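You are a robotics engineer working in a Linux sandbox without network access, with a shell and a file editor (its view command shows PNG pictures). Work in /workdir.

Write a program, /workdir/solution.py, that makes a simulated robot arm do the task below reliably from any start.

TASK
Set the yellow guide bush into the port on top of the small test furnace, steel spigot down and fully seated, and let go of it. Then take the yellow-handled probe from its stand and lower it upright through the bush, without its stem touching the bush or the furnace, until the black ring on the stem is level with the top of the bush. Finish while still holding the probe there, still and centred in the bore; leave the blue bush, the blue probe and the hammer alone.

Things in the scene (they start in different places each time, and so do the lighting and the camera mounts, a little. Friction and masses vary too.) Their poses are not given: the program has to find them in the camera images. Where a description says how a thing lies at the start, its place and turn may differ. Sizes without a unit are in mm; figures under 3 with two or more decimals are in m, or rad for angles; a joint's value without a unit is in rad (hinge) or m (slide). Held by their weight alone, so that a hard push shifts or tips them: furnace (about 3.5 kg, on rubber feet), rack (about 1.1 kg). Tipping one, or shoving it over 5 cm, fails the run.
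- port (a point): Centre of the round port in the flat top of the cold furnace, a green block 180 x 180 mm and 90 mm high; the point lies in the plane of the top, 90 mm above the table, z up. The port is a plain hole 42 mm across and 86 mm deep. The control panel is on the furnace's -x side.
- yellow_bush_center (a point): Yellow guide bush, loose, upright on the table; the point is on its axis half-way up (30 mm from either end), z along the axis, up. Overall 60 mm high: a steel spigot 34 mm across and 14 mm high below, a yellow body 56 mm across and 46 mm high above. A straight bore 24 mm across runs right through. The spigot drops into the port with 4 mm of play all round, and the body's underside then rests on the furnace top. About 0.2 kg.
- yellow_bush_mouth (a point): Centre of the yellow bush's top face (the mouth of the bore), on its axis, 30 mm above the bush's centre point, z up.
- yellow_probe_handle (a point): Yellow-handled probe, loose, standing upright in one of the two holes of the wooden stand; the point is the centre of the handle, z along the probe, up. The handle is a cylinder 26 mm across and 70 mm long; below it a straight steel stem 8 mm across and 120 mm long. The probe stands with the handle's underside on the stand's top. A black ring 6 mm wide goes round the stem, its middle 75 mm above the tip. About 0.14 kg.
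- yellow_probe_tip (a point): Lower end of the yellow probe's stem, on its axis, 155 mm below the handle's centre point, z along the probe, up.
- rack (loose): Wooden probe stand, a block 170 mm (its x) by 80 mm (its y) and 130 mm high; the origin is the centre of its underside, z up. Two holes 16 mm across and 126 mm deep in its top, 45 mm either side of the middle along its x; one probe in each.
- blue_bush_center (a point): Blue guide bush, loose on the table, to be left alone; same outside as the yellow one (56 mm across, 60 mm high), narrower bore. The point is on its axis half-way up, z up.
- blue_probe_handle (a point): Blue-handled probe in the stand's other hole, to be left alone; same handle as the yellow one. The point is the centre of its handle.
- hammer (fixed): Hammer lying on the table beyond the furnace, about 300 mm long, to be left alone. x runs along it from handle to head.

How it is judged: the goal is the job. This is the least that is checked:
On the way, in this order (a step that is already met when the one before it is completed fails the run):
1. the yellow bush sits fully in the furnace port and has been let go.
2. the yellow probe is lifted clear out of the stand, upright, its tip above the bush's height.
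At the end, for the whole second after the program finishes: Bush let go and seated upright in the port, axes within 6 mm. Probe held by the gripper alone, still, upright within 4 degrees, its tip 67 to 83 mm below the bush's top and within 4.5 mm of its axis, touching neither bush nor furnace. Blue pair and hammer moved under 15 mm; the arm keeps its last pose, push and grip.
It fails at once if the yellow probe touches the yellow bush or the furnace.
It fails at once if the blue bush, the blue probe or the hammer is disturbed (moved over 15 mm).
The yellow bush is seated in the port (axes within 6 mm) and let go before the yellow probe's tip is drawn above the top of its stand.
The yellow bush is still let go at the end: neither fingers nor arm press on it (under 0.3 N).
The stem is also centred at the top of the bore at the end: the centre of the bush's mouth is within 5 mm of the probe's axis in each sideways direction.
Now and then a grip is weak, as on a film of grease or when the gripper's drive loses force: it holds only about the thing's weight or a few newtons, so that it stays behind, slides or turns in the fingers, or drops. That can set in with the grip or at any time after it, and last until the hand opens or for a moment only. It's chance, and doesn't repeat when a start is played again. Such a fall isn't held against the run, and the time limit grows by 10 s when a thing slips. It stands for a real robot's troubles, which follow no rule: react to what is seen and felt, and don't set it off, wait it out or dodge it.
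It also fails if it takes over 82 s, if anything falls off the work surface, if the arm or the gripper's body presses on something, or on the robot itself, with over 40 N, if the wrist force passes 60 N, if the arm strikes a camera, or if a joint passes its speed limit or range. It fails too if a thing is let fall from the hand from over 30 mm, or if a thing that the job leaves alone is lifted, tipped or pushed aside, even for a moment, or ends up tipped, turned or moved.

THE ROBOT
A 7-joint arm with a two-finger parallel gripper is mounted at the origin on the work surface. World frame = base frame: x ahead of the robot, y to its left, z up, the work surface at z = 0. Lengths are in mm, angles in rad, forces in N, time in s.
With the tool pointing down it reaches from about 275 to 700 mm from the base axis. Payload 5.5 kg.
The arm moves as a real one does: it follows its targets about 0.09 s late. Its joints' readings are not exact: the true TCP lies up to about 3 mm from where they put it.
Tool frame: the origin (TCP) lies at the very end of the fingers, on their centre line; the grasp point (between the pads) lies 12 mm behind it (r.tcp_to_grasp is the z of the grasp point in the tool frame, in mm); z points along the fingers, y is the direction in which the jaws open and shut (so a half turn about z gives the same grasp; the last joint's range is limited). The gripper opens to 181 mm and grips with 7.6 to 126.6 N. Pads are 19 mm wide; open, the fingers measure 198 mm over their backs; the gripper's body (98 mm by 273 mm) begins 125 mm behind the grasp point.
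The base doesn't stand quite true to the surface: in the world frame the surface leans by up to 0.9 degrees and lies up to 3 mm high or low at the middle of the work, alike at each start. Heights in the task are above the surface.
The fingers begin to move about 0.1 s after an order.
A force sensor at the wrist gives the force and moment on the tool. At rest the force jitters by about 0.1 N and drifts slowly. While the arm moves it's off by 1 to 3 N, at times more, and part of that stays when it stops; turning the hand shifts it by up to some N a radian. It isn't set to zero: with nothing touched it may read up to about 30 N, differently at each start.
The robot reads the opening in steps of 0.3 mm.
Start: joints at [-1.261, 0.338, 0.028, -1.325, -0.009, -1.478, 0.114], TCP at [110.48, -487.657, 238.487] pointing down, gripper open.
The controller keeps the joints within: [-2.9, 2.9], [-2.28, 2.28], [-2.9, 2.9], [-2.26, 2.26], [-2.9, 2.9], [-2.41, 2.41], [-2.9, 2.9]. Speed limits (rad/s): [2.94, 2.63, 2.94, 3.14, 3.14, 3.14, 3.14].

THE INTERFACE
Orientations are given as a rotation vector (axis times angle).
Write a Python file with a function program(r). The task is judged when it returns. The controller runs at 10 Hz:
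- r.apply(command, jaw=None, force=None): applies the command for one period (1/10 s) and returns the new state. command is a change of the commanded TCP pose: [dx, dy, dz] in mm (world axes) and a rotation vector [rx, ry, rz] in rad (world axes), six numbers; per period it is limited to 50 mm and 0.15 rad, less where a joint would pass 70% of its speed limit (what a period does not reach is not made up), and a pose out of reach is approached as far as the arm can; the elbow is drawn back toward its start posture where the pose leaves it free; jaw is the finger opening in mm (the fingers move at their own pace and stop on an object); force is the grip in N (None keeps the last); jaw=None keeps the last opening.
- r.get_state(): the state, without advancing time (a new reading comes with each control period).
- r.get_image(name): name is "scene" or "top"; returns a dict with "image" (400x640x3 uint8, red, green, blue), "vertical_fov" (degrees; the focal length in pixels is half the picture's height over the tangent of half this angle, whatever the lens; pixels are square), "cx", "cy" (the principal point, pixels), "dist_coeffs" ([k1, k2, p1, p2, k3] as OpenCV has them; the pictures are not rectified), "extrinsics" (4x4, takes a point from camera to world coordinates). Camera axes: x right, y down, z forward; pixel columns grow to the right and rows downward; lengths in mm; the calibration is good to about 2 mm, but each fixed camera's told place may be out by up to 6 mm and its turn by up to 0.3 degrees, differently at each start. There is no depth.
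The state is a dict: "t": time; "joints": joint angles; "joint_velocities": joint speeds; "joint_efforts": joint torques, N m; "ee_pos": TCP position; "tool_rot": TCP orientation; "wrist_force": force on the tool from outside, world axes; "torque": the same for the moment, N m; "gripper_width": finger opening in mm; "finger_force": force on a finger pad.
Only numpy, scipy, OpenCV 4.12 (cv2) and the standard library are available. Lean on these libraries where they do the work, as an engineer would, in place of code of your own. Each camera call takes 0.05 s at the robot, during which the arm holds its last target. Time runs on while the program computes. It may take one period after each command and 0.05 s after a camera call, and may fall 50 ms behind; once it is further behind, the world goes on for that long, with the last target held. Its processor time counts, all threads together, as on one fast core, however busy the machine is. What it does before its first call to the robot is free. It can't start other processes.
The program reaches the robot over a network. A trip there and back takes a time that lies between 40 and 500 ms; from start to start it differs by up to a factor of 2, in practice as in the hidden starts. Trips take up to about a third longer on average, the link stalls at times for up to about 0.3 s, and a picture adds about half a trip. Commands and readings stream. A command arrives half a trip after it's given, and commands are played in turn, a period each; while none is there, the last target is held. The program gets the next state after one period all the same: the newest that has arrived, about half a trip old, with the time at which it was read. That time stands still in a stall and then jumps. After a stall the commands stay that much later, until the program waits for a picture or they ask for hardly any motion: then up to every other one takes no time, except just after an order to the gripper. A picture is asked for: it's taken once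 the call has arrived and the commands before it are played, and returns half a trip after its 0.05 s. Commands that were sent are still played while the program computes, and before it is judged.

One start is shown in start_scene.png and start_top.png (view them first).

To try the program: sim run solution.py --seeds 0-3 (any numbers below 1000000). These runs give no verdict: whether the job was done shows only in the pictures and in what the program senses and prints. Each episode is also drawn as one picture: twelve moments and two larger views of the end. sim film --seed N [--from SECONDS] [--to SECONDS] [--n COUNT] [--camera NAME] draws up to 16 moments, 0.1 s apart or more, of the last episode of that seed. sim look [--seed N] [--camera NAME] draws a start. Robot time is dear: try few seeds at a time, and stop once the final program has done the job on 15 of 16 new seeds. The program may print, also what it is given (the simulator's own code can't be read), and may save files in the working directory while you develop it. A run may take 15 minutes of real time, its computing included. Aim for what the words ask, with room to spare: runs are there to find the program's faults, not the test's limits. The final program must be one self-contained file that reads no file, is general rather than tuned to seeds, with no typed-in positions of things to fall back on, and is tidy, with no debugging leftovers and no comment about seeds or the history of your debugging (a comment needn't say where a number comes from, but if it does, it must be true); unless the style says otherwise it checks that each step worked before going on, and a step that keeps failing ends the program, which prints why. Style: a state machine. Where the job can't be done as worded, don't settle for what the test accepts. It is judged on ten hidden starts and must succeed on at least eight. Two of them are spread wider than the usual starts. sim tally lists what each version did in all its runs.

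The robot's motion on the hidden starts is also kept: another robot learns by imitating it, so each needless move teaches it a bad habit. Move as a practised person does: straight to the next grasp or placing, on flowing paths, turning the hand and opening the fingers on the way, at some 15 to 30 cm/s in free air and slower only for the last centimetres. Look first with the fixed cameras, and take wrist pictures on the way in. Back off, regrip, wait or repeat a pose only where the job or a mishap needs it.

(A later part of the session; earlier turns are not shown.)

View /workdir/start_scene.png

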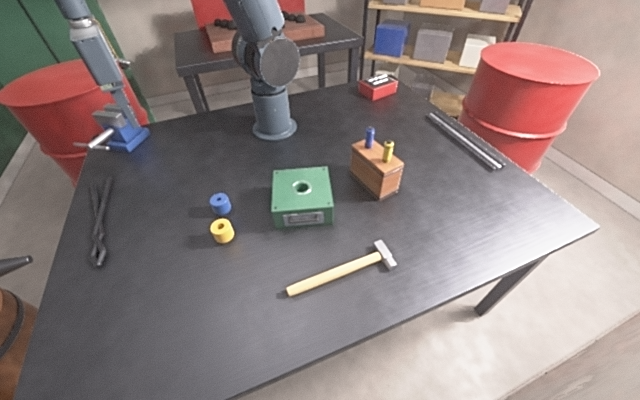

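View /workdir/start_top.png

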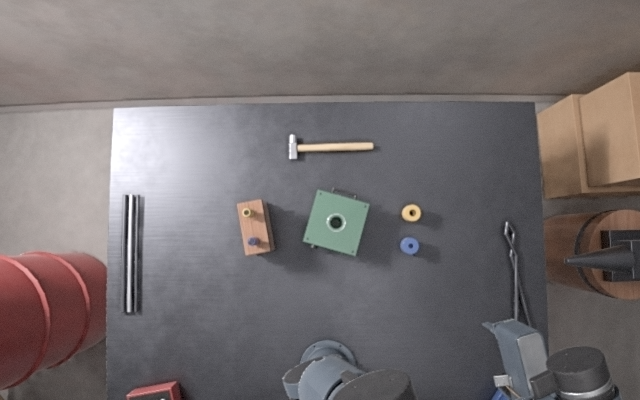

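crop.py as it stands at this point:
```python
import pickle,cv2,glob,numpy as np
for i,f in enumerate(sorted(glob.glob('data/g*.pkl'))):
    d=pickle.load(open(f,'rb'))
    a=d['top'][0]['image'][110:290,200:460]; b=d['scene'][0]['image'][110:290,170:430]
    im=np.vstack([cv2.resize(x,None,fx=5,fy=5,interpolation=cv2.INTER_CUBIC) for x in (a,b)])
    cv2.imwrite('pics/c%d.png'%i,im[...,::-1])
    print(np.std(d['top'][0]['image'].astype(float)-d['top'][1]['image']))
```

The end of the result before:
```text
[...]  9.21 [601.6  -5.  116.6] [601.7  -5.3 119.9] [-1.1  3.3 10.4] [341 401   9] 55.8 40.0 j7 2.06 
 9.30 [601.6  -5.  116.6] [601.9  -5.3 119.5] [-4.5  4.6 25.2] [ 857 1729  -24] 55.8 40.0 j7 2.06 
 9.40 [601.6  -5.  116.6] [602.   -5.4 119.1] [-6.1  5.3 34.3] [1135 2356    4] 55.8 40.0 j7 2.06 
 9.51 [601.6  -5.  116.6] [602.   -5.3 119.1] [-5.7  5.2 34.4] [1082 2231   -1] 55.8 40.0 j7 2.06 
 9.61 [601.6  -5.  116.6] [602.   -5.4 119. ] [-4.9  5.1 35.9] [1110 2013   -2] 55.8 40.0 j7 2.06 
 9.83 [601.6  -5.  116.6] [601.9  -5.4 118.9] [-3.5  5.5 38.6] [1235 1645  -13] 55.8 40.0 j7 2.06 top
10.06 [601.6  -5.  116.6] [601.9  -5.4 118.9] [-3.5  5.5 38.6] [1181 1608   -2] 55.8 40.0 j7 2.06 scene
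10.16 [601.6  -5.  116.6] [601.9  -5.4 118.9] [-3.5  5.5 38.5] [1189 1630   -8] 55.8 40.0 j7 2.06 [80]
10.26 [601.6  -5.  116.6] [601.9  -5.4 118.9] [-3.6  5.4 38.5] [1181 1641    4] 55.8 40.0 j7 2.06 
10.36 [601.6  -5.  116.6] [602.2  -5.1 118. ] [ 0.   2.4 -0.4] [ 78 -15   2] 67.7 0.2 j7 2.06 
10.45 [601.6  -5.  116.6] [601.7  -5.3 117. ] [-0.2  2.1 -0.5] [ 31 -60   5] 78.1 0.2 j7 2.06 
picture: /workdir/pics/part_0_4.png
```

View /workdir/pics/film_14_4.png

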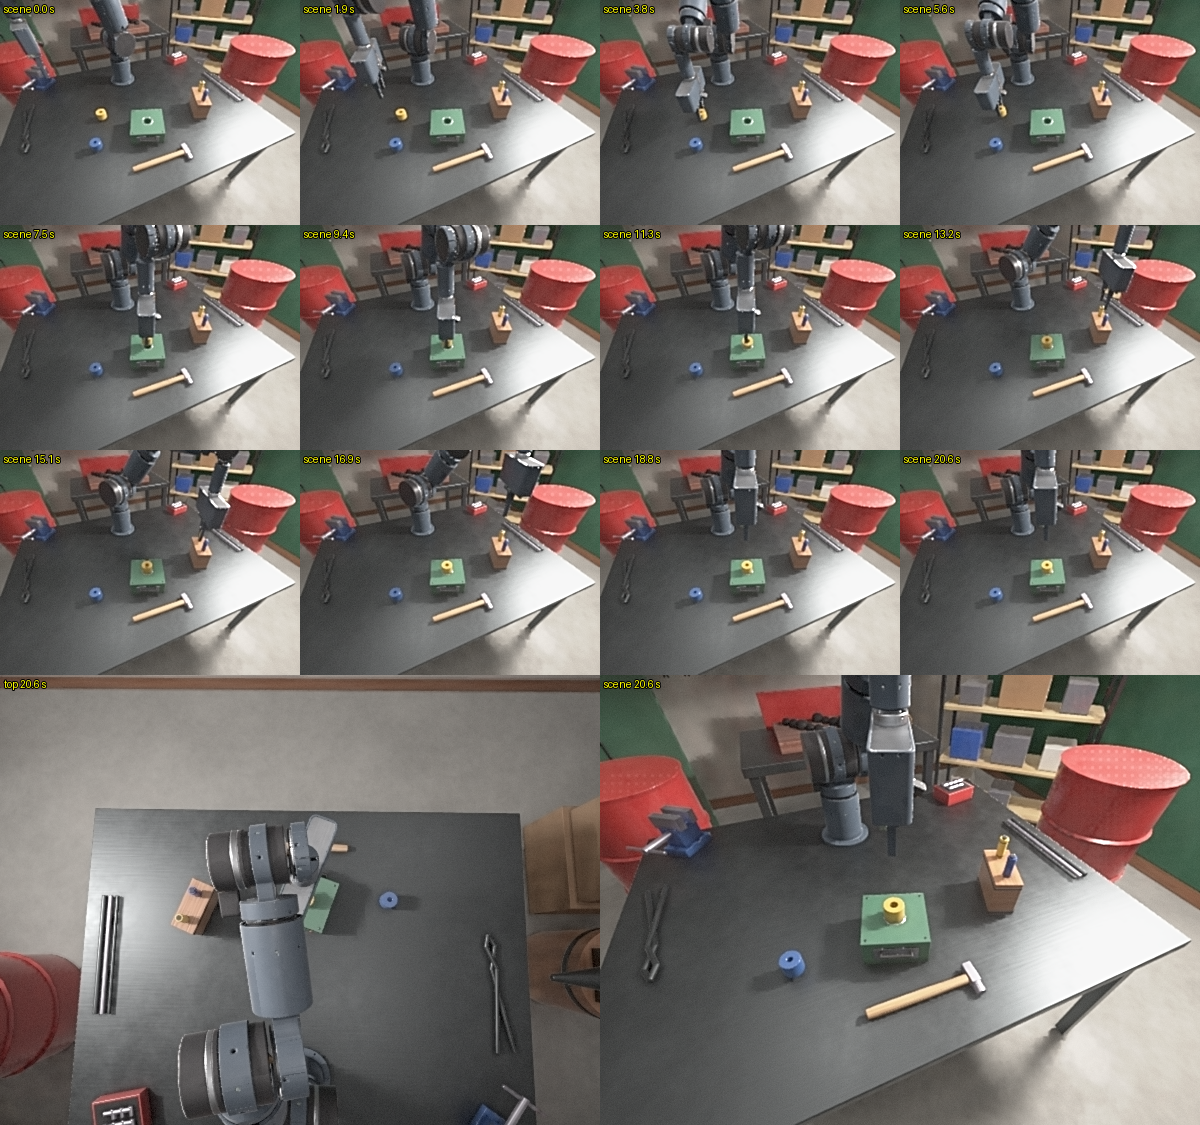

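```bash
cd /workdir; cat > solution.py <<'E'
"""Seat the yellow bush in the furnace port, then hold the yellow probe in its bore.

The fixed cameras are less exact than the fits to be made, so a running survey
ties them to each other, to the table and to the hand. Over the furnace the jaws
close along the scene camera's line of sight: the jaws then fix a held thing's
place along that line, and the camera measures it across the line.

Lengths are in mm, angles in rad, forces in N.
"""
from collections import Counter, namedtuple

import cv2
import numpy as np
from scipy.optimize import least_squares
from scipy.spatial.transform import Rotation

UP = np.array([0.0, 0.0, 1.0])

# The things.
FURNACE_SIZE, FURNACE_HEIGHT, PORT_PLAY = (180.0, 180.0), 90.0, 4.0
BUSH_RADIUS, BUSH_HEIGHT, BUSH_BODY, SPIGOT = 28.0, 60.0, 46.0, 14.0
RACK_SIZE, RACK_HEIGHT, RACK_HOLE = (170.0, 80.0), 130.0, 45.0
HANDLE_RADIUS, HANDLE_LENGTH, STEM_LENGTH, RING_HEIGHT = 13.0, 70.0, 120.0, 75.0

# Their colours, as HSV ranges.
GREEN = (50, 25, 60), (92, 255, 255)
WOOD = (4, 42, 70), (36, 255, 255)
YELLOW = (14, 45, 70), (36, 255, 255)
BLUE = (100, 45, 60), (125, 255, 255)

# The hand and its motion.
PERIOD, CRUISE, ACCELERATION, TURN_RATE = 0.1, 260.0, 650.0, 0.6
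WRIST_RANGE = 2.7
PAD_WIDTH, FINGER_THICKNESS = 19.0, 9.0
BUSH_OPENING, PROBE_OPENING = 84.0, 56.0
BUSH_GRIP_DEPTH, PROBE_GRIP_DEPTH = 34.0, 46.0  # fingertips below the thing's top
FIRM_GRIP = 40.0
LIGHT_GRIP = 12.0  # lets the bush slide in the pads rather than press hard
CONTACT_FORCE = 4.0
HOVER = 20.0  # gap under a held thing while it is lined up
TRIES = 4


class JobFailed(Exception):
    """The job can't go on; the message says why."""


# ---------------------------------------------------------------- geometry

def unit(v):
    return v / np.linalg.norm(v, axis=-1, keepdims=True)


def heading(angle):
    return np.array([np.cos(angle), np.sin(angle), 0.0])


def bearing(v):
    return np.arctan2(v[1], v[0])


def flat_distance(a, b):
    return np.linalg.norm((a - b)[..., :2], axis=-1)


def rectangle(centre, size, yaw):
    signs = np.array([[1, 1], [1, -1], [-1, -1], [-1, 1]])
    return centre + signs * size / 2 @ [heading(yaw), heading(yaw + np.pi / 2)]


def distance_to_rectangle(point, corners):
    """Distance on the table from a point to a rectangle; negative inside it."""
    return -cv2.pointPolygonTest(corners[:, :2].astype(np.float32), point[:2].tolist(), True)


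def cylinder(top, axis, radius, length):
    """Points round both rims of a cylinder."""
    a = unit(np.cross(axis, [0.6, 0.7, 0.4]))
    angles = np.linspace(0, 2 * np.pi, 48, endpoint=False)[:, None]
    rim = top + radius * (np.cos(angles) * a + np.sin(angles) * np.cross(axis, a))
    return np.vstack([rim, rim - length * axis])


def tool_rotation(jaw_angle, up):
    """Fingers pointing against `up`, jaws closing along the given bearing."""
    x = unit(np.cross(heading(jaw_angle), -up))
    return Rotation.from_matrix(np.c_[x, np.cross(-up, x), -up])


def rounded_path(corners, radius=60.0):
    """Evenly spaced points on a polyline with rounded corners, and their arc lengths."""
    points = [corners[0]]
    t = np.linspace(0, 1, 60)[:, None]
    for before, corner, after in zip(corners, corners[1:], corners[2:]):
        first, last = (corner + (end - corner) * radius / max(np.linalg.norm(end - corner), 2 * radius)
                       for end in (before, after))
        points.extend((1 - t) ** 2 * first + 2 * t * (1 - t) * corner + t ** 2 * last)
    points = np.array(points + [corners[-1]])
    run = np.r_[0, np.cumsum(np.linalg.norm(np.diff(points, axis=0), axis=1) + 1e-6)]
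    even = np.linspace(0, run[-1], int(run[-1] / 2) + 15)
    return np.stack([np.interp(even, run, c) for c in points.T], axis=1), even


# ---------------------------------------------------------------- vision

Blob = namedtuple("Blob", "centre size yaw")
Fit = namedtuple("Fit", "point turn bloom support")


class View:
    """One picture, its colour contrasts and the camera's told calibration."""

    def __init__(self, name, shot):
        self.name = name
        self.rgb = shot["image"].astype(np.float32)
        self.hsv = cv2.cvtColor(shot["image"], cv2.COLOR_RGB2HSV)
        self.red, green, blue = cv2.split(self.rgb)
        self.yellow = np.minimum(self.red, green) - blue
        self.green = green - np.maximum(self.red, blue)
        self.blue = blue - self.red
        self.wood = self.red - green
        focal = len(self.rgb) / 2 / np.tan(np.radians(shot["vertical_fov"]) / 2)
        self.matrix = np.array([[focal, 0, shot["cx"]], [0, focal, shot["cy"]], [0, 0, 1]])
        self.distortion = np.asarray(shot["dist_coeffs"], float)
        pose = np.asarray(shot["extrinsics"], float)
        self.axes, self.eye = pose[:3, :3], pose[:3, 3]

    def project(self, points):
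        local = (np.reshape(points, (-1, 3)) - self.eye) @ self.axes
        pixels = cv2.projectPoints(local, np.zeros(3), np.zeros(3), self.matrix, self.distortion)[0]
        return pixels.reshape(np.shape(points)[:-1] + (2,))

    def unproject(self, pixels, z):
        flat = cv2.undistortPoints(np.reshape(pixels, (-1, 1, 2)).astype(float), self.matrix, self.distortion)
        points = self.eye + np.c_[flat[:, 0], np.ones(len(flat))] @ self.axes.T
        return self.slide(points, z * UP, UP).reshape(np.shape(pixels)[:-1] + (3,))

    def slide(self, points, origin, normal):
        """Points moved along their lines of sight into a plane."""
        rays = points - self.eye
        return self.eye + rays * ((origin - self.eye) @ normal) / (rays @ normal)[..., None]

    def across(self, point):
        """The level and the upward direction square to the line of sight of a point."""
        ray = unit(point - self.eye)
        level = unit(np.cross(ray, UP))
        return np.array([level, np.cross(level, ray)])


def sample(image, pixels):
    return cv2.remap(image, np.asarray(pixels, np.float32), None, cv2.INTER_CUBIC, borderMode=cv2.BORDER_REPLICATE)


def peak(places, values):
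    """Centre of the highest peak along the first axis of `values`."""
    weights = np.maximum(values - 0.7 * values.max(axis=0), 1e-9)
    return places @ weights / weights.sum(axis=0)


def find_blobs(view, colour, z, size, opening=3):
    """Patches of a colour at height z, within reach and about the given size; best match first."""
    mask = cv2.inRange(view.hsv, *colour)
    mask = cv2.morphologyEx(mask, cv2.MORPH_OPEN, np.ones((2, 2), np.uint8))
    cv2.drawContours(mask, cv2.findContours(mask, cv2.RETR_EXTERNAL, cv2.CHAIN_APPROX_SIMPLE)[0], -1, 255, -1)
    mask = cv2.morphologyEx(mask, cv2.MORPH_OPEN, cv2.getStructuringElement(cv2.MORPH_ELLIPSE, (opening, opening)))
    blobs = []
    for contour in cv2.findContours(mask, cv2.RETR_EXTERNAL, cv2.CHAIN_APPROX_SIMPLE)[0]:
        xy, (a, b), angle = cv2.minAreaRect(view.unproject(contour[:, 0], z)[:, :2].astype(np.float32))
        blob = Blob(np.r_[xy, z], np.array([max(a, b), min(a, b)]), np.radians(angle + 90 * (a < b)))
        if xy[0] > 120 and 220 < np.hypot(*xy) < 850 and np.all(np.abs(blob.size / size - 1) < 0.45):
            blobs.append(blob)
    return sorted(blobs, key=lambda blob: np.abs(blob.size - size).sum())


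def outline(view, corners):
    """Points a pixel apart round a convex body's outline, and their outward normals in the picture."""
    pixels = view.project(corners)
    order = cv2.convexHull(pixels.astype(np.float32), returnPoints=False)[:, 0]
    order = np.r_[order, order[0]]
    sides = np.diff(pixels[order], axis=0)
    run = np.r_[0, np.cumsum(np.linalg.norm(sides, axis=1))]
    even = np.arange(0.5, run[-1])
    points = np.stack([np.interp(even, run, c) for c in corners[order].T], axis=1)
    return points, unit(sides[np.searchsorted(run, even) - 1])[:, ::-1] * [1, -1]


def fit_outline(view, colour, corners, anchor, reach=7, turns=False, bloom=None):
    """Shift (and turn) a convex body's outline onto the edges in the picture.

    Gives the shifted anchor, the turn about the vertical, the pixels by which glare
    swells the outline (kept if given) and the share of the outline that lies on an edge.
    """
    points, normals = outline(view, corners)

    def steepness(pixels, half):
        step = sample(view.rgb, pixels - half * normals) - sample(view.rgb, pixels + half * normals)
        return np.linalg.norm(step, axis=-1)

    def coloured(values):
        return values > max(0.4 * np.percentile(values, 90), 6)

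    shifts = np.mgrid[-reach:reach + 1, -reach:reach + 1].reshape(2, -1).T
    tried = view.project(points) + shifts[:, None]
    inside, outside = sample(colour, tried - 2 * normals), sample(colour, tried + 2 * normals)
    score = coloured(inside) * np.minimum(steepness(tried, 0.75), 60) + 1.5 * np.clip(inside - outside, -30, 30)
    x = np.r_[shifts[score.mean(axis=1).argmax()], 0.0, bloom or 0.0]
    basis = view.across(anchor)
    basis = np.linalg.solve(view.project(anchor + basis) - view.project(anchor), basis)

    def place(x):
        turned = Rotation.from_rotvec(UP * x[2] * turns, degrees=True).apply(points - anchor)
        return view.project(anchor + turned + x[:2] @ basis) + x[3] * normals

    def misfit(x, edge, good):
        gaps = ((place(x) - edge) * normals).sum(axis=1)
        return np.r_[gaps[good], x[2] / 100, x[3] if bloom is None else np.full(40, x[3] - bloom)]

    steps = np.linspace(-1.75, 1.75, 15)
    for _ in range(3):
        pixels = place(x)
        steep = steepness(pixels + steps[:, None, None] * normals, 0.5)
        offsets = peak(steps, steep)
        edge = pixels + offsets[:, None] * normals
        good = (np.abs(offsets) < 1.25) & (steep.max(axis=0) > 16) & coloured(sample(colour, [edge - 2 * normals])[0])
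        result = least_squares(misfit, x, args=(edge, good), loss="cauchy", f_scale=0.3, xtol=1e-3, ftol=1e-3)
        x = result.x
    support = np.sum(np.abs(result.fun[:good.sum()]) < 0.6) / len(points)
    return Fit(anchor + x[:2] @ basis, np.radians(x[2]), x[3], support)


def fit_bush(view, colour, mouth, **options):
    return fit_outline(view, colour, cylinder(mouth, UP, BUSH_RADIUS, BUSH_BODY), mouth, **options)


def dark_spot(view, point, radius, reach):
    """The darkest round spot near a point (radius and reach in pixels), and its contrast."""
    darkness = cv2.GaussianBlur(view.red, None, 1.3 * radius) - cv2.GaussianBlur(view.red, None, 0.6 * radius)
    steps = np.arange(-reach, reach, 0.1)
    pixels = view.project(point) + np.dstack(np.meshgrid(steps, steps))
    values = sample(darkness, pixels)
    return view.unproject(pixels.reshape(-1, 2)[values.argmax()], point[2]), values.max()


def find_finger(view, tip):
    """The middle of the dark finger in front of the yellow bush, or None."""
    level = view.across(tip)[0]
    offsets = np.arange(-20, 20.1, 0.5)
    strip = tip + np.arange(8, 24, 2)[:, None, None] * UP + offsets[:, None] * level
    slope = np.gradient(sample(view.red, view.project(strip)).mean(axis=0))
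    left, right = peak(offsets, -slope), peak(offsets, slope)
    return tip + level * (left + right) / 2 if abs(right - left - PAD_WIDTH) < 5 else None


def find_stem(view, empty, collar, down, length):
    """The direction of the stem below the handle's underside, or None; `empty` is a view without it."""
    level = view.across(collar)[0]
    depths, offsets = np.arange(20.0, length, 3.0), np.arange(-45, 45.1, 1.0)
    pixels = view.project(collar + depths[:, None, None] * down + offsets[:, None] * level)
    change = sample(view.rgb - empty.rgb, pixels)
    left, right = (change - np.roll(change, shift, axis=1) for shift in (7, -7))
    ridge = np.maximum((left * right).sum(axis=2), 0) ** 0.25
    starts, ends = (grid.reshape(-1, 1) for grid in np.meshgrid(np.arange(-2, 2.1, 0.5), np.arange(-32, 32, 0.25)))
    lines = starts + (ends - starts) * depths / STEM_LENGTH - offsets[0]
    rows = np.broadcast_to(np.arange(len(depths)), lines.shape)
    scores = sample(cv2.GaussianBlur(ridge, (9, 1), 1.5), np.dstack([lines, rows])).mean(axis=1)
    if scores.max() < 2 * np.median(scores):
        return None
    return unit(STEM_LENGTH * down + ends[scores.argmax()] * level)


class Survey:
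    """Linear least squares over named 3-vectors: points, camera errors and the table's plane."""

    def __init__(self):
        self.columns, self.rows, self.solution = {}, [], None
        for axis, table_sigma in zip(np.eye(3), (0.007, 0.007, 2.5)):
            self.add({"table": axis}, 0.0, table_sigma)
            for camera in ("top", "scene"):
                self.add({(camera, "shift"): axis}, 0.0, 3.0)
                self.add({(camera, "turn"): axis}, 0.0, 0.0025)

    def add(self, terms, value, sigma):
        """State that the sum of weights @ vector over `terms` is `value`, give or take `sigma`."""
        for name in terms:
            self.columns.setdefault(name, 3 * len(self.columns) + np.arange(3))
        self.rows.append((terms, value, sigma))
        self.solution = None

    def __getitem__(self, name):
        if self.solution is None:
            matrix = np.zeros((len(self.rows), 3 * len(self.columns)))
            for row, (terms, _, sigma) in zip(matrix, self.rows):
                for key, weights in terms.items():
                    row[self.columns[key]] = weights / sigma
            self.solution = np.linalg.lstsq(matrix, [value / sigma for _, value, sigma in self.rows], rcond=None)[0]
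        return self.solution[self.columns[name]]

    def new_name(self):
        return "point", len(self.rows)

    @staticmethod
    def camera_terms(view, seen, direction):
        return {(view.name, "shift"): -direction, (view.name, "turn"): np.cross(direction, seen - view.eye)}

    @staticmethod
    def table_terms(point):
        return np.array([point[0] - 500.0, point[1], 1.0])

    def sight(self, name, view, seen, sigma):
        for direction in view.across(seen):
            self.add({name: direction, **self.camera_terms(view, seen, direction)}, direction @ seen, sigma)

    def rest(self, name, near, height):
        """State that a point lies a known height above the table."""
        self.add({name: UP, "table": -self.table_terms(near)}, height, 0.3)

    def error(self, view, point):
        """What to add to a point as a camera shows it to get its place for the robot."""
        return self[view.name, "shift"] + np.cross(self[view.name, "turn"], point - view.eye)

    def table_height(self, point):
        return self["table"] @ self.table_terms(point)

    def table_normal(self):
        return unit(np.r_[-self["table"][:2], 1.0])


# ---------------------------------------------------------------- motion

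class Arm:
    """Smooth moves of the commanded pose, the gripper and the latest readings."""

    def __init__(self, robot):
        self.robot = robot
        self.state = robot.get_state()
        self.target, self.target_rotation = self.tcp, self.rotation
        self.grip_force = FIRM_GRIP

    @property
    def tcp(self):
        return np.array(self.state["ee_pos"], float)

    @property
    def rotation(self):
        return Rotation.from_rotvec(self.state["tool_rot"])

    @property
    def jaw_angle(self):
        return bearing(self.rotation.apply([0, 1, 0]))

    def look(self, camera):
        view = View(camera, self.robot.get_image(camera))
        self.state = self.robot.get_state()
        return view

    def step(self, position=None, rotation=None, jaw=None):
        position = self.target if position is None else position
        rotation = self.target_rotation if rotation is None else rotation
        command = np.r_[position - self.target, (rotation * self.target_rotation.inv()).as_rotvec()]
        self.state = self.robot.apply(command, jaw=jaw, force=None if jaw is None else self.grip_force)
        self.target, self.target_rotation = position, rotation

    def hold_until(self, condition, periods):
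        for _ in range(periods):
            if condition():
                return True
            self.step()
        return condition()

    def arrived(self):
        return abs(self.tcp[2] - self.target[2]) < 1.5

    def move(self, waypoints, rotation=None, jaw=None, jaw_at=0.0, creep=(0.0, CRUISE), stop=None):
        """Flow through the waypoints; returns False if `stop` cuts the move short.

        The hand turns on the way, `jaw` is ordered after the share `jaw_at` of the
        move, and `creep` is the length and the speed of a slow last stretch.
        """
        path, run = rounded_path(np.array([self.target, *waypoints]))
        bend = np.linalg.norm(np.gradient(np.gradient(path, run, axis=0), run, axis=0), axis=1)
        limit = np.sqrt(ACCELERATION / np.maximum(bend, 1e-6))
        limit = np.minimum(limit, np.where(run > run[-1] - creep[0], creep[1], CRUISE))
        limit[[0, -1]] = 0
        speed = np.sqrt((limit ** 2 + 2 * ACCELERATION * np.abs(run - run[:, None])).min(axis=1))
        clock = np.r_[0, np.cumsum(2 * np.diff(run) / (speed[1:] + speed[:-1]))]
        first = self.target_rotation
        turn = np.zeros(3) if rotation is None else (rotation * first.inv()).as_rotvec()
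        steps = int(np.ceil(max(clock[-1], np.linalg.norm(turn) / TURN_RATE) / PERIOD))
        for i in range(steps):
            share = (i + 1) / steps
            turned = np.clip((share - 0.15) / 0.65, 0, 1)
            self.step(np.array([np.interp(share * clock[-1], clock, c) for c in path.T]),
                      Rotation.from_rotvec(turn * turned ** 2 * (3 - 2 * turned)) * first,
                      jaw if i == int(jaw_at * steps) else None)
            if stop is not None and stop():
                return False
        return True

    def lower_until_contact(self, goal, speed):
        """Go down to `goal`; on meeting something, ease off and return True."""
        free = self.state["wrist_force"][2]

        def pressing():
            return self.state["wrist_force"][2] - free > CONTACT_FORCE

        if self.move([goal], creep=(np.inf, speed), stop=pressing):
            self.hold_until(lambda: pressing() or self.tcp[2] < goal[2] + 0.7, 6)
        touched = pressing()
        if touched:
            self.step(np.r_[self.target[:2], self.tcp[2]])
        return touched

    def close(self, force):
        self.grip_force = force
        self.step(jaw=0.0)

    def await_grip(self, width):
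        self.hold_until(lambda: self.grips_firmly() or self.lost(width), 10)

    def release(self, width, opening):
        self.step(jaw=opening)
        if not self.hold_until(lambda: self.state["gripper_width"] > width + 4, 15):
            raise JobFailed("the gripper does not open")

    def lost(self, width):
        return self.state["gripper_width"] < width - 6

    def grips_firmly(self):
        return self.state["finger_force"] > 0.85 * self.grip_force

    def holds(self, width):
        return abs(self.state["gripper_width"] - width) < 4 and self.grips_firmly()

    def jaw_angles_at(self, point):
        """The jaw bearings that the last joint can reach with the hand over a point."""
        middle = self.jaw_angle + self.state["joints"][6] + bearing(point) - bearing(self.tcp)
        return middle + np.arange(-WRIST_RANGE, WRIST_RANGE, 0.04)


# ---------------------------------------------------------------- the job

class Job:
    """The state machine: each state is a method that returns the next state, or None at the end."""

    def __init__(self, robot):
        self.arm = Arm(robot)
        self.survey = Survey()
        self.scene = None  # latest scene view with nothing held over the furnace
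        self.bloom = None  # how far glare swells the yellow bush in the scene view
        self.furnace = self.rack = None  # corners of their tops
        self.bush = self.probe = None  # survey names of the bush's mouth and the handle's top
        self.bush_grip = None  # survey name of the mouth's place in the tool frame
        self.mouth_in_hand = self.collar_in_hand = self.stem_in_hand = None  # tool frame
        self.probe_grasp = None  # pose of the hand as it took the probe

    def run(self):
        state, visits = self.look_around, Counter()
        while state is not None:
            visits[state] += 1
            if visits[state] > TRIES:
                raise JobFailed(f"no success after {TRIES} tries at {state.__name__}")
            state = state()

    # ------------------------------------------------------------ states

    def look_around(self):
        self.survey = Survey()
        top, self.scene = self.arm.look("top"), self.arm.look("scene")
        views = top, self.scene
        self.furnace = self.locate_block("port", views, GREEN, "green", FURNACE_SIZE, FURNACE_HEIGHT, 0.5)
        self.rack = self.locate_block("rack", views, WOOD, "wood", RACK_SIZE, RACK_HEIGHT, 1.0)
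        if self.furnace is None or self.rack is None:
            return self.retry(self.look_around, "can't make out the furnace and the stand")
        self.bush, self.probe = "yellow bush", self.locate_probe(top)
        yellow = self.locate_bush(self.bush, views, YELLOW, "yellow", 0.5)
        blue = self.locate_bush("blue bush", views, BLUE, "blue", 1.0)
        if yellow is None or blue is None or self.probe is None:
            return self.retry(self.look_around, "can't make out both bushes and the yellow probe")
        self.bloom = yellow.bloom
        return self.reach_bush

    def reach_bush(self):
        up = self.survey.table_normal()
        grasp = self.survey[self.bush] - BUSH_GRIP_DEPTH * up
        rotation = tool_rotation(self.bush_jaw_angle(grasp), up)
        self.arm.move([grasp + 110 * up, grasp], rotation, jaw=BUSH_OPENING, creep=(35, 100))
        return self.grip_bush

    def grip_bush(self):
        arm, survey = self.arm, self.survey
        arm.close(FIRM_GRIP)
        arm.await_grip(2 * BUSH_RADIUS)
        tcp, axes = arm.tcp, arm.rotation.as_matrix().T
        view = arm.look("scene")
        if not arm.holds(2 * BUSH_RADIUS):
            missed = arm.lost(2 * BUSH_RADIUS)
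            arm.release(2 * BUSH_RADIUS, BUSH_OPENING)
            return self.retry(self.find_bush if missed else self.grip_bush, "no firm grip on the bush")
        # The jaws centre the bush between them and leave it where it stood in the other two directions.
        self.bush_grip = survey.new_name()
        survey.add({self.bush_grip: np.eye(3)[1]}, 0.0, 0.2)
        for i in (0, 2):
            survey.add({self.bush: axes[i], self.bush_grip: -np.eye(3)[i]}, axes[i] @ tcp, 0.5)
        fit = self.fit_held_bush(view, survey[self.bush_grip], reach=4, bloom=self.bloom)
        if fit.support > 0.3:
            for direction in view.across(fit.point):
                self.sight_held_bush(view, fit.point, direction, 0.7)
        return self.carry_bush

    def carry_bush(self):
        arm, survey = self.arm, self.survey
        up, rotation = survey.table_normal(), self.furnace_rotation()
        hover = survey["port"] + (BUSH_HEIGHT + HOVER) * up - rotation.apply(survey[self.bush_grip])
        above = hover + 16 * up
        if not arm.move([np.r_[arm.target[:2], above[2]], above, hover], rotation,
                        stop=lambda: arm.lost(2 * BUSH_RADIUS)):
            return self.retry(self.find_bush, "the bush slipped out of the fingers")
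        return self.line_up_bush

    def line_up_bush(self):
        arm, survey = self.arm, self.survey
        if arm.grips_firmly():
            arm.close(LIGHT_GRIP)
        arm.hold_until(arm.arrived, 6)
        view = arm.look("scene")
        if arm.lost(2 * BUSH_RADIUS):
            return self.retry(self.find_bush, "the bush slipped out of the fingers")
        level = view.across(arm.tcp)[0]
        finger = arm.tcp + (BUSH_RADIUS + FINGER_THICKNESS / 2) * self.jaw_axis_toward(view)
        seen = find_finger(view, finger - survey.error(view, finger))
        if seen is not None:
            survey.add(survey.camera_terms(view, seen, level), level @ (seen - finger), 0.5)
        fit = self.fit_held_bush(view, survey[self.bush_grip], reach=6)
        slip = 0.0
        if fit.support > 0.15:
            self.sight_held_bush(view, fit.point, level, 0.5)
            slip = self.in_hand(view, fit.point)[2] - survey[self.bush_grip][2]
        self.mouth_in_hand = survey[self.bush_grip] + [0, 0, slip if slip > 4 else 0]
        return self.seat_bush

    def seat_bush(self):
        arm = self.arm
        up = self.survey.table_normal()
        seated = self.survey["port"] + BUSH_BODY * up - arm.target_rotation.apply(self.mouth_in_hand)
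        arm.step(seated + up * (arm.target[2] - seated[2] - 1.0))
        touched = arm.lower_until_contact(seated - 3 * up, 30.0)
        if arm.lost(2 * BUSH_RADIUS):
            return self.retry(self.find_bush, "the bush slipped out of the fingers")
        if touched and arm.target[2] - seated[2] > 4:
            return self.clear_rim
        return self.release_bush

    def clear_rim(self):
        """The bush stopped early: either its spigot stands on the rim, or it slid down the pads and is home."""
        arm, port = self.arm, self.survey["port"]
        view = arm.look("scene")
        seen = self.fit_held_bush(view, self.mouth_in_hand, reach=6).point
        error = self.survey.error(view, seen)
        home, on_rim = (view.slide(seen, port + height * UP - error, UP) + error for height in (BUSH_BODY, BUSH_HEIGHT))
        if flat_distance(home, port) < PORT_PLAY + 1:
            return self.release_bush
        miss = (on_rim - port) * [1, 1, 0]
        on_rim += unit(miss) * max(PORT_PLAY - np.linalg.norm(miss), 0)
        self.mouth_in_hand = arm.rotation.inv().apply(on_rim - arm.tcp)
        arm.move([arm.target + 12 * UP])
        return self.retry(self.seat_bush, "the spigot met the rim of the port")

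    def release_bush(self):
        arm = self.arm
        jaw_axis = arm.rotation.apply([0, 1, 0])
        self.let_go = jaw_axis, arm.tcp + arm.rotation.apply(self.mouth_in_hand * [1, 0, 1])
        arm.release(2 * BUSH_RADIUS, BUSH_OPENING)
        return self.reach_probe

    def reach_probe(self):
        arm, up = self.arm, self.survey.table_normal()
        grasp = self.survey[self.probe] - PROBE_GRIP_DEPTH * up
        angle = min(arm.jaw_angles_at(grasp), key=lambda angle: abs(angle - arm.jaw_angle))
        above = grasp + 110 * up
        way = [np.r_[arm.target[:2], above[2] - 25], above] if flat_distance(arm.target, grasp) > 60 else []
        arm.move(way + [grasp], tool_rotation(angle, up), jaw=PROBE_OPENING, jaw_at=0.3, creep=(35, 100))
        return self.grip_probe

    def grip_probe(self):
        arm = self.arm
        arm.close(FIRM_GRIP)
        seated = self.let_go is None or self.confirm_bush_seated()
        arm.await_grip(2 * HANDLE_RADIUS)
        if seated and arm.holds(2 * HANDLE_RADIUS):
            self.probe_grasp = arm.target, arm.target_rotation
            self.collar_in_hand = np.array([0.0, 0.0, HANDLE_LENGTH - PROBE_GRIP_DEPTH])
            self.stem_in_hand = np.array([0.0, 0.0, 1.0])
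            return self.carry_probe
        arm.release(2 * HANDLE_RADIUS, PROBE_OPENING)
        if not seated:
            return self.retry(self.find_bush, "the bush is not seated")
        return self.retry(self.grip_probe, "no firm grip on the probe")

    def carry_probe(self):
        arm, up = self.arm, self.survey.table_normal()
        grasp, rotation = arm.target, self.furnace_rotation()
        hover = self.probe_pose(-HOVER, rotation)

        def in_trouble():
            in_stand = arm.target[2] - grasp[2] < STEM_LENGTH - 15 and flat_distance(arm.target, grasp) < 3
            return arm.lost(2 * HANDLE_RADIUS) or (in_stand and not arm.grips_firmly())

        if arm.move([grasp + (STEM_LENGTH + 70) * up, hover + 25 * up, hover], rotation, stop=in_trouble):
            return self.line_up_probe
        raise JobFailed("probe trouble")

    def line_up_probe(self):
        self.arm.hold_until(self.arm.arrived, 6)
        if not self.measure_probe(STEM_LENGTH):
            return self.retry(self.line_up_probe, "can't make out the held probe")
        return self.insert_probe

    def insert_probe(self):
        arm = self.arm
        rotation = arm.target_rotation
        arm.move([self.probe_pose(depth, rotation) for depth in (-HOVER * 0.6, RING_HEIGHT)], creep=(np.inf, 55))
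        return self.check_probe

    def check_probe(self):
        self.arm.hold_until(self.arm.arrived, 6)
        self.measure_probe(STEM_LENGTH - RING_HEIGHT + 8)
        return None

    def find_bush(self):
        raise JobFailed("bush lost")

    # ------------------------------------------------------------ what the states share

    @staticmethod
    def retry(state, reason):
        print(f"{reason}; next: {state.__name__}")
        return state

    def locate_block(self, name, views, colour, contrast, size, height, sigma):
        """Survey the middle of a block's top; returns the top's corners, or None."""
        for blob in find_blobs(views[0], colour, height, np.add(size, 15), opening=13):
            corners = rectangle(blob.centre, size, blob.yaw)
            first = fit_outline(views[0], getattr(views[0], contrast), corners, blob.centre, turns=True)
            centre, yaw = views[0].slide(first.point, blob.centre, UP), blob.yaw + first.turn
            corners = rectangle(centre, size, yaw)
            second = fit_outline(views[1], getattr(views[1], contrast), corners, centre, turns=True)
            if self.enter(name, views, (first, second), height, sigma):
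                return corners
        return None

    def locate_bush(self, name, views, colour, contrast, sigma):
        """Survey the mouth of a bush that stands on the table; returns its fit in the scene view, or None."""
        for blob in find_blobs(views[0], colour, BUSH_HEIGHT - BUSH_BODY / 2, 2 * BUSH_RADIUS + np.array([14, 8])):
            if distance_to_rectangle(blob.centre, self.rack) < 2 * BUSH_RADIUS:
                continue
            mouth = blob.centre + BUSH_BODY / 2 * UP
            fits = [fit_bush(view, getattr(view, contrast), mouth) for view in views]
            if self.enter(name, views, fits, BUSH_HEIGHT, sigma):
                return fits[1]
        return None

    def enter(self, name, views, fits, height, sigma):
        """Put a thing into the survey, provided that it is clearly seen from above."""
        if fits[0].support < 0.45:
            return False
        self.survey.rest(name, fits[0].point, height)
        for view, fit in zip(views, fits):
            if fit.support > 0.45:
                self.survey.sight(name, view, fit.point, sigma / fit.support ** 2)
        return True

    def locate_probe(self, top):
        """Survey the dark cap on the yellow handle; returns its name, or None."""
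        along = unit(self.rack[0] - self.rack[3])
        caps = self.rack.mean(axis=0) + HANDLE_LENGTH * UP + RACK_HOLE * np.outer([1, -1], along)
        rims = top.project([cylinder(cap, UP, HANDLE_RADIUS - 4, 20) for cap in caps])
        yellowness = sample(top.yellow - top.wood, rims).mean(axis=1)
        cap, contrast = dark_spot(top, caps[yellowness.argmax()], 1.7, 3)
        if yellowness.max() < 5 or contrast < 8:
            return None
        name = self.survey.new_name()
        self.survey.sight(name, top, cap, 0.7)
        self.survey.rest(name, cap, RACK_HEIGHT + HANDLE_LENGTH)
        return name

    def bush_jaw_angle(self, grasp):
        """A jaw bearing that clears the neighbours, leaves the bush in sight and needs little turning."""
        blue, sight_line = self.survey["blue bush"], bearing(self.scene.eye - grasp)
        at_furnace = bearing(self.scene.eye - self.survey["port"])
        now = self.arm.jaw_angle

        def cost(angle):
            fingers = rectangle(grasp, (BUSH_OPENING + 3 * FINGER_THICKNESS, PAD_WIDTH), angle)
            room = min(flat_distance(fingers, blue).min() - BUSH_RADIUS,
                       *(distance_to_rectangle(finger, block) for finger in fingers
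                         for block in (self.furnace, self.rack) if grasp[2] < block[0, 2] + 5), np.inf)
            hidden = max(0.75 - abs(np.sin(angle - sight_line)), 0)
            return max(18 - room, 0) + 10 * hidden + abs(angle - now) + 2 * abs(np.sin(angle - at_furnace))

        return min(self.arm.jaw_angles_at(grasp), key=cost)

    def furnace_rotation(self):
        """The hand upright, its jaws closing along the scene camera's line of sight to the port."""
        port, now = self.survey["port"], self.arm.jaw_angle
        reachable = self.arm.jaw_angles_at(port)
        angles = bearing(self.scene.eye - port) + np.pi * np.arange(-3, 4)
        angles = angles[(angles > reachable[0]) & (angles < reachable[-1])]
        return tool_rotation(angles[np.abs(angles - now).argmin()], self.survey.table_normal())

    def jaw_axis_toward(self, view):
        axis = self.arm.rotation.apply([0, 1, 0])
        return axis * np.sign(axis @ (view.eye - self.arm.tcp))

    def expected(self, view, in_hand):
        """Where a camera should show a point given in the tool frame."""
        point = self.arm.tcp + self.arm.rotation.apply(in_hand)
        return point - self.survey.error(view, point)

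    def in_hand(self, view, seen):
        """The place in the tool frame of a seen point that lies midway between the jaws."""
        tcp = self.expected(view, np.zeros(3))
        return self.arm.rotation.inv().apply(view.slide(seen, tcp, self.jaw_axis_toward(view)) - tcp)

    def fit_held_bush(self, view, mouth_in_hand, **options):
        return fit_bush(view, view.yellow, self.expected(view, mouth_in_hand), **options)

    def sight_held_bush(self, view, seen, direction, sigma):
        terms = self.survey.camera_terms(view, seen, direction)
        terms[self.bush_grip] = self.arm.rotation.inv().apply(direction)
        self.survey.add(terms, direction @ (seen - self.arm.tcp), sigma)

    def confirm_bush_seated(self):
        """Check with both cameras that the bush sits in the port, and survey its mouth."""
        survey = self.survey
        views = self.arm.look("top"), self.arm.look("scene")
        mouth = survey["port"] + BUSH_BODY * survey.table_normal()
        fits = [fit_bush(view, view.yellow, mouth - survey.error(view, mouth), reach=5) for view in views]
        directions = [view.across(fit.point) for view, fit in zip(views, fits)]
        gaps = [across @ (fit.point + survey.error(view, mouth) - mouth)
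                for across, view, fit in zip(directions, views, fits)]
        offset = np.linalg.lstsq(np.vstack(directions), np.hstack(gaps), rcond=None)[0]
        if min(fit.support for fit in fits) < 0.4 or np.hypot(*offset[:2]) > PORT_PLAY + 2 or abs(offset[2]) > 4:
            return False
        self.bush, self.scene = survey.new_name(), views[1]
        survey.rest(self.bush, mouth, FURNACE_HEIGHT + BUSH_BODY)
        for view, fit in zip(views, fits):
            survey.sight(self.bush, view, fit.point, 0.4)
        jaw_axis, felt = self.let_go
        if abs(jaw_axis @ (felt - survey[self.bush])) < 6:
            survey.add({self.bush: jaw_axis}, jaw_axis @ felt, 0.4)
        self.let_go = None
        return True

    def measure_probe(self, bare_length):
        """Find how the probe sits in the hand, from its handle and the bare part of its stem."""
        view = self.arm.look("scene")
        rotation = self.arm.rotation
        collar, down = self.expected(view, self.collar_in_hand), rotation.apply(self.stem_in_hand)
        fit = fit_outline(view, view.yellow, cylinder(collar, down, HANDLE_RADIUS, HANDLE_LENGTH), collar, reach=12)
        stem = find_stem(view, self.scene, fit.point, down, bare_length)
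        if fit.support < 0.1 or stem is None:
            return False
        self.collar_in_hand, self.stem_in_hand = self.in_hand(view, fit.point), rotation.inv().apply(stem)
        return True

    def probe_pose(self, depth, rotation):
        """The TCP position that puts the probe's tip on the bush's axis, `depth` below its mouth."""
        tip = self.collar_in_hand + STEM_LENGTH * self.stem_in_hand
        return self.survey[self.bush] - depth * self.survey.table_normal() - rotation.apply(tip)


def program(r):
    try:
        Job(r).run()
    except JobFailed as failure:
        print(f"stopped: {failure}")
E
cat > trace.py <<'E'

# ---- development tracing (appended to a copy of the solution)
import sys
np.set_printoptions(precision=2,suppress=True,linewidth=220)
def _show(name,L,ret):
    j=L.get('self'); t='%5.1f'%j.arm.state['t'] if j else '     '
    g=L.get
    if name=='look_around': print(t,'table',j.survey['table']*[57.3,57.3,1],'port',j.survey['port'],'bush',j.survey[j.bush],'probe',j.survey[j.probe])
    if name=='grip_bush' and 'fit' in L: print(t,'grip sup %.2f'%g('fit').support,j.survey[j.bush_grip],'jaw %.0f w %.1f'%(np.degrees(j.arm.jaw_angle),j.arm.state['gripper_width']),'port',j.survey['port'])
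    if name=='find_finger': print(t,' finger',np.array([g('left'),g('right')]))
    if name=='line_up_bush' and 'fit' in L: print(t,'hover sup %.2f slip %.1f'%(g('fit').support,g('slip')),j.mouth_in_hand,'port',j.survey['port'])
    if name=='seat_bush' and 'touched' in L: print(t,'seat',g('touched'),j.arm.target-g('seated'),j.arm.tcp-g('seated'))
    if name=='clear_rim': print(t,'rim',g('home')-g('port'),g('on_rim')-g('port'))
    if name=='confirm_bush_seated': print(t,'SEATED',ret,g('offset'),np.array([f.support for f in g('fits')]),'felt-seen',None if g('felt') is None else g('felt')-g('mouth')-g('offset'))
    if name=='find_stem': k=g('scores').argmax(); print(t,' stem %.1f/%.1f'%(g('scores').max(),np.median(g('scores'))),g('starts')[k],g('ends')[k])
    if name=='measure_probe' and 'fit' in L: print(t,'probe',ret,'sup %.2f'%g('fit').support,j.collar_in_hand,j.stem_in_hand*120,'tip-mouth',j.arm.tcp-j.probe_pose(0,j.arm.rotation),'ff %.0f'%j.arm.state['finger_force'])
_names={'look_around','grip_bush','find_finger','line_up_bush','seat_bush','clear_rim','confirm_bush_seated','find_stem','measure_probe'}
def _ret(code,off,ret):
    try: _show(code.co_name,sys._getframe(1).f_locals,ret)
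    except Exception as e: print('trace',code.co_name,repr(e))
_M=sys.monitoring
if _M.get_tool(3) is None: _M.use_tool_id(3,'dev')
_M.register_callback(3,_M.events.PY_RETURN,_ret)
for _n in _names:
    _M.set_local_events(3,(getattr(Job,_n,None) or globals()[_n]).__code__,_M.events.PY_RETURN)
E
cat > t2.py <<'E'
exec(open('solution.py').read()+open('trace.py').read())
import pickle,glob,time
fs=sorted(glob.glob('data/g*.pkl'),key=lambda f:int(f.split('/g')[1].split('_')[0]))
class R:
    def __init__(s,d): s.d=d
    def get_state(s): return s.d['state']
    def get_image(s,n): return s.d[n][0]
T=[]
for f in fs:
    j=Job(R(pickle.load(open(f,'rb')))); t=time.process_time(); j.look_around(); T.append(j.survey['table']*[57.3,57.3,1])
    a=unit(j.rack[0]-j.rack[3]); d=j.survey[j.probe]-j.survey['rack']
    print('      probe in rack %.1f %.1f'%(d@a,np.cross(a,d)[2]),'jaw %.0f'%np.degrees(j.bush_jaw_angle(j.survey[j.bush]-34*UP)),'cpu %.2f'%(time.process_time()-t))
print(np.mean(T,0),np.std(T,0))
E
mv trace.py devtrace.py; sed -i 's/trace.py/devtrace.py/' t2.py; python3 t2.py
```

```text
  0.0 table [0.11 0.45 2.08] port [634.49  80.38  93.01] bush [ 590.99 -331.48   59.66] probe [609.03 314.13 204.76]
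      probe in rack 46.1 -1.2 jaw -215 cpu 0.13
  0.0 table [-0.01  0.43 -0.94] port [607.95  92.65  89.74] bush [ 463.99 -233.44   57.35] probe [470.2  318.63 201.48]
      probe in rack 45.0 0.9 jaw -228 cpu 0.12
  0.0 table [0.21 0.34 0.66] port [518.85 -86.57  90.19] bush [ 637.83 -281.     59.53] probe [571.72 369.18 203.12]
      probe in rack -44.9 -0.3 jaw -218 cpu 0.11
  0.0 table [-0.08  0.5   0.25] port [510.51 -55.27  89.76] bush [ 519.58 -305.9    57.54] probe [514.24 357.03 203.37]
      probe in rack -43.6 -0.1 jaw -221 cpu 0.12
  0.0 table [ 0.14  0.44 -0.07] port [574.92   9.5   90.19] bush [ 375.16 -253.63   57.62] probe [586.82 341.86 202.75]
      probe in rack -46.5 -0.2 jaw -226 cpu 0.11
  0.0 table [0.15 0.52 1.15] port [604.39  -5.54  91.4 ] bush [ 398.53 -236.38   58.71] probe [532.01 383.97 204.75]
      probe in rack 43.7 -0.5 jaw -225 cpu 0.11
  0.0 table [0.09 0.69 1.19] port [460.2   84.05  92.13] bush [ 375.85 -428.41   55.86] probe [546.58 405.55 206.17]
      probe in rack 44.7 0.6 jaw -211 cpu 0.11
  0.0 table [-0.11  0.4   0.04] port [478.01  77.11  90.65] bush [ 574.69 -331.4    57.54] probe [554.59 404.33 202.76]
      probe in rack -45.6 -0.6 jaw -215 cpu 0.11
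  0.0 table [ 0.05  0.36 -0.92] port [571.62 134.46  90.  ] bush [ 491.08 -352.9    56.81] probe [612.56 341.59 201.33]
      probe in rack -46.0 0.3 jaw -244 cpu 0.11
  0.0 table [-0.05  0.26  0.9 ] port [483.01 129.7   91.55] bush [ 467.18 -213.03   59.93] probe [542.41 365.93 202.5 ]
      probe in rack -45.6 0.2 jaw -231 cpu 0.11
  0.0 table [-0.02  0.41 -0.25] port [422.9   92.84  90.46] bush [ 419.19 -357.6    57.2 ] probe [432.69 444.5  203.  ]
      probe in rack -46.0 -1.0 jaw -214 cpu 0.11
  0.0 table [-0.    0.58  0.46] port [508.12 -55.9   89.9 ] bush [ 558.39 -407.54   56.27] probe [560.42 344.09 203.93]
      probe in rack -44.0 0.1 jaw -208 cpu 0.11
[0.04 0.45 0.38] [0.1  0.11 0.85]
```

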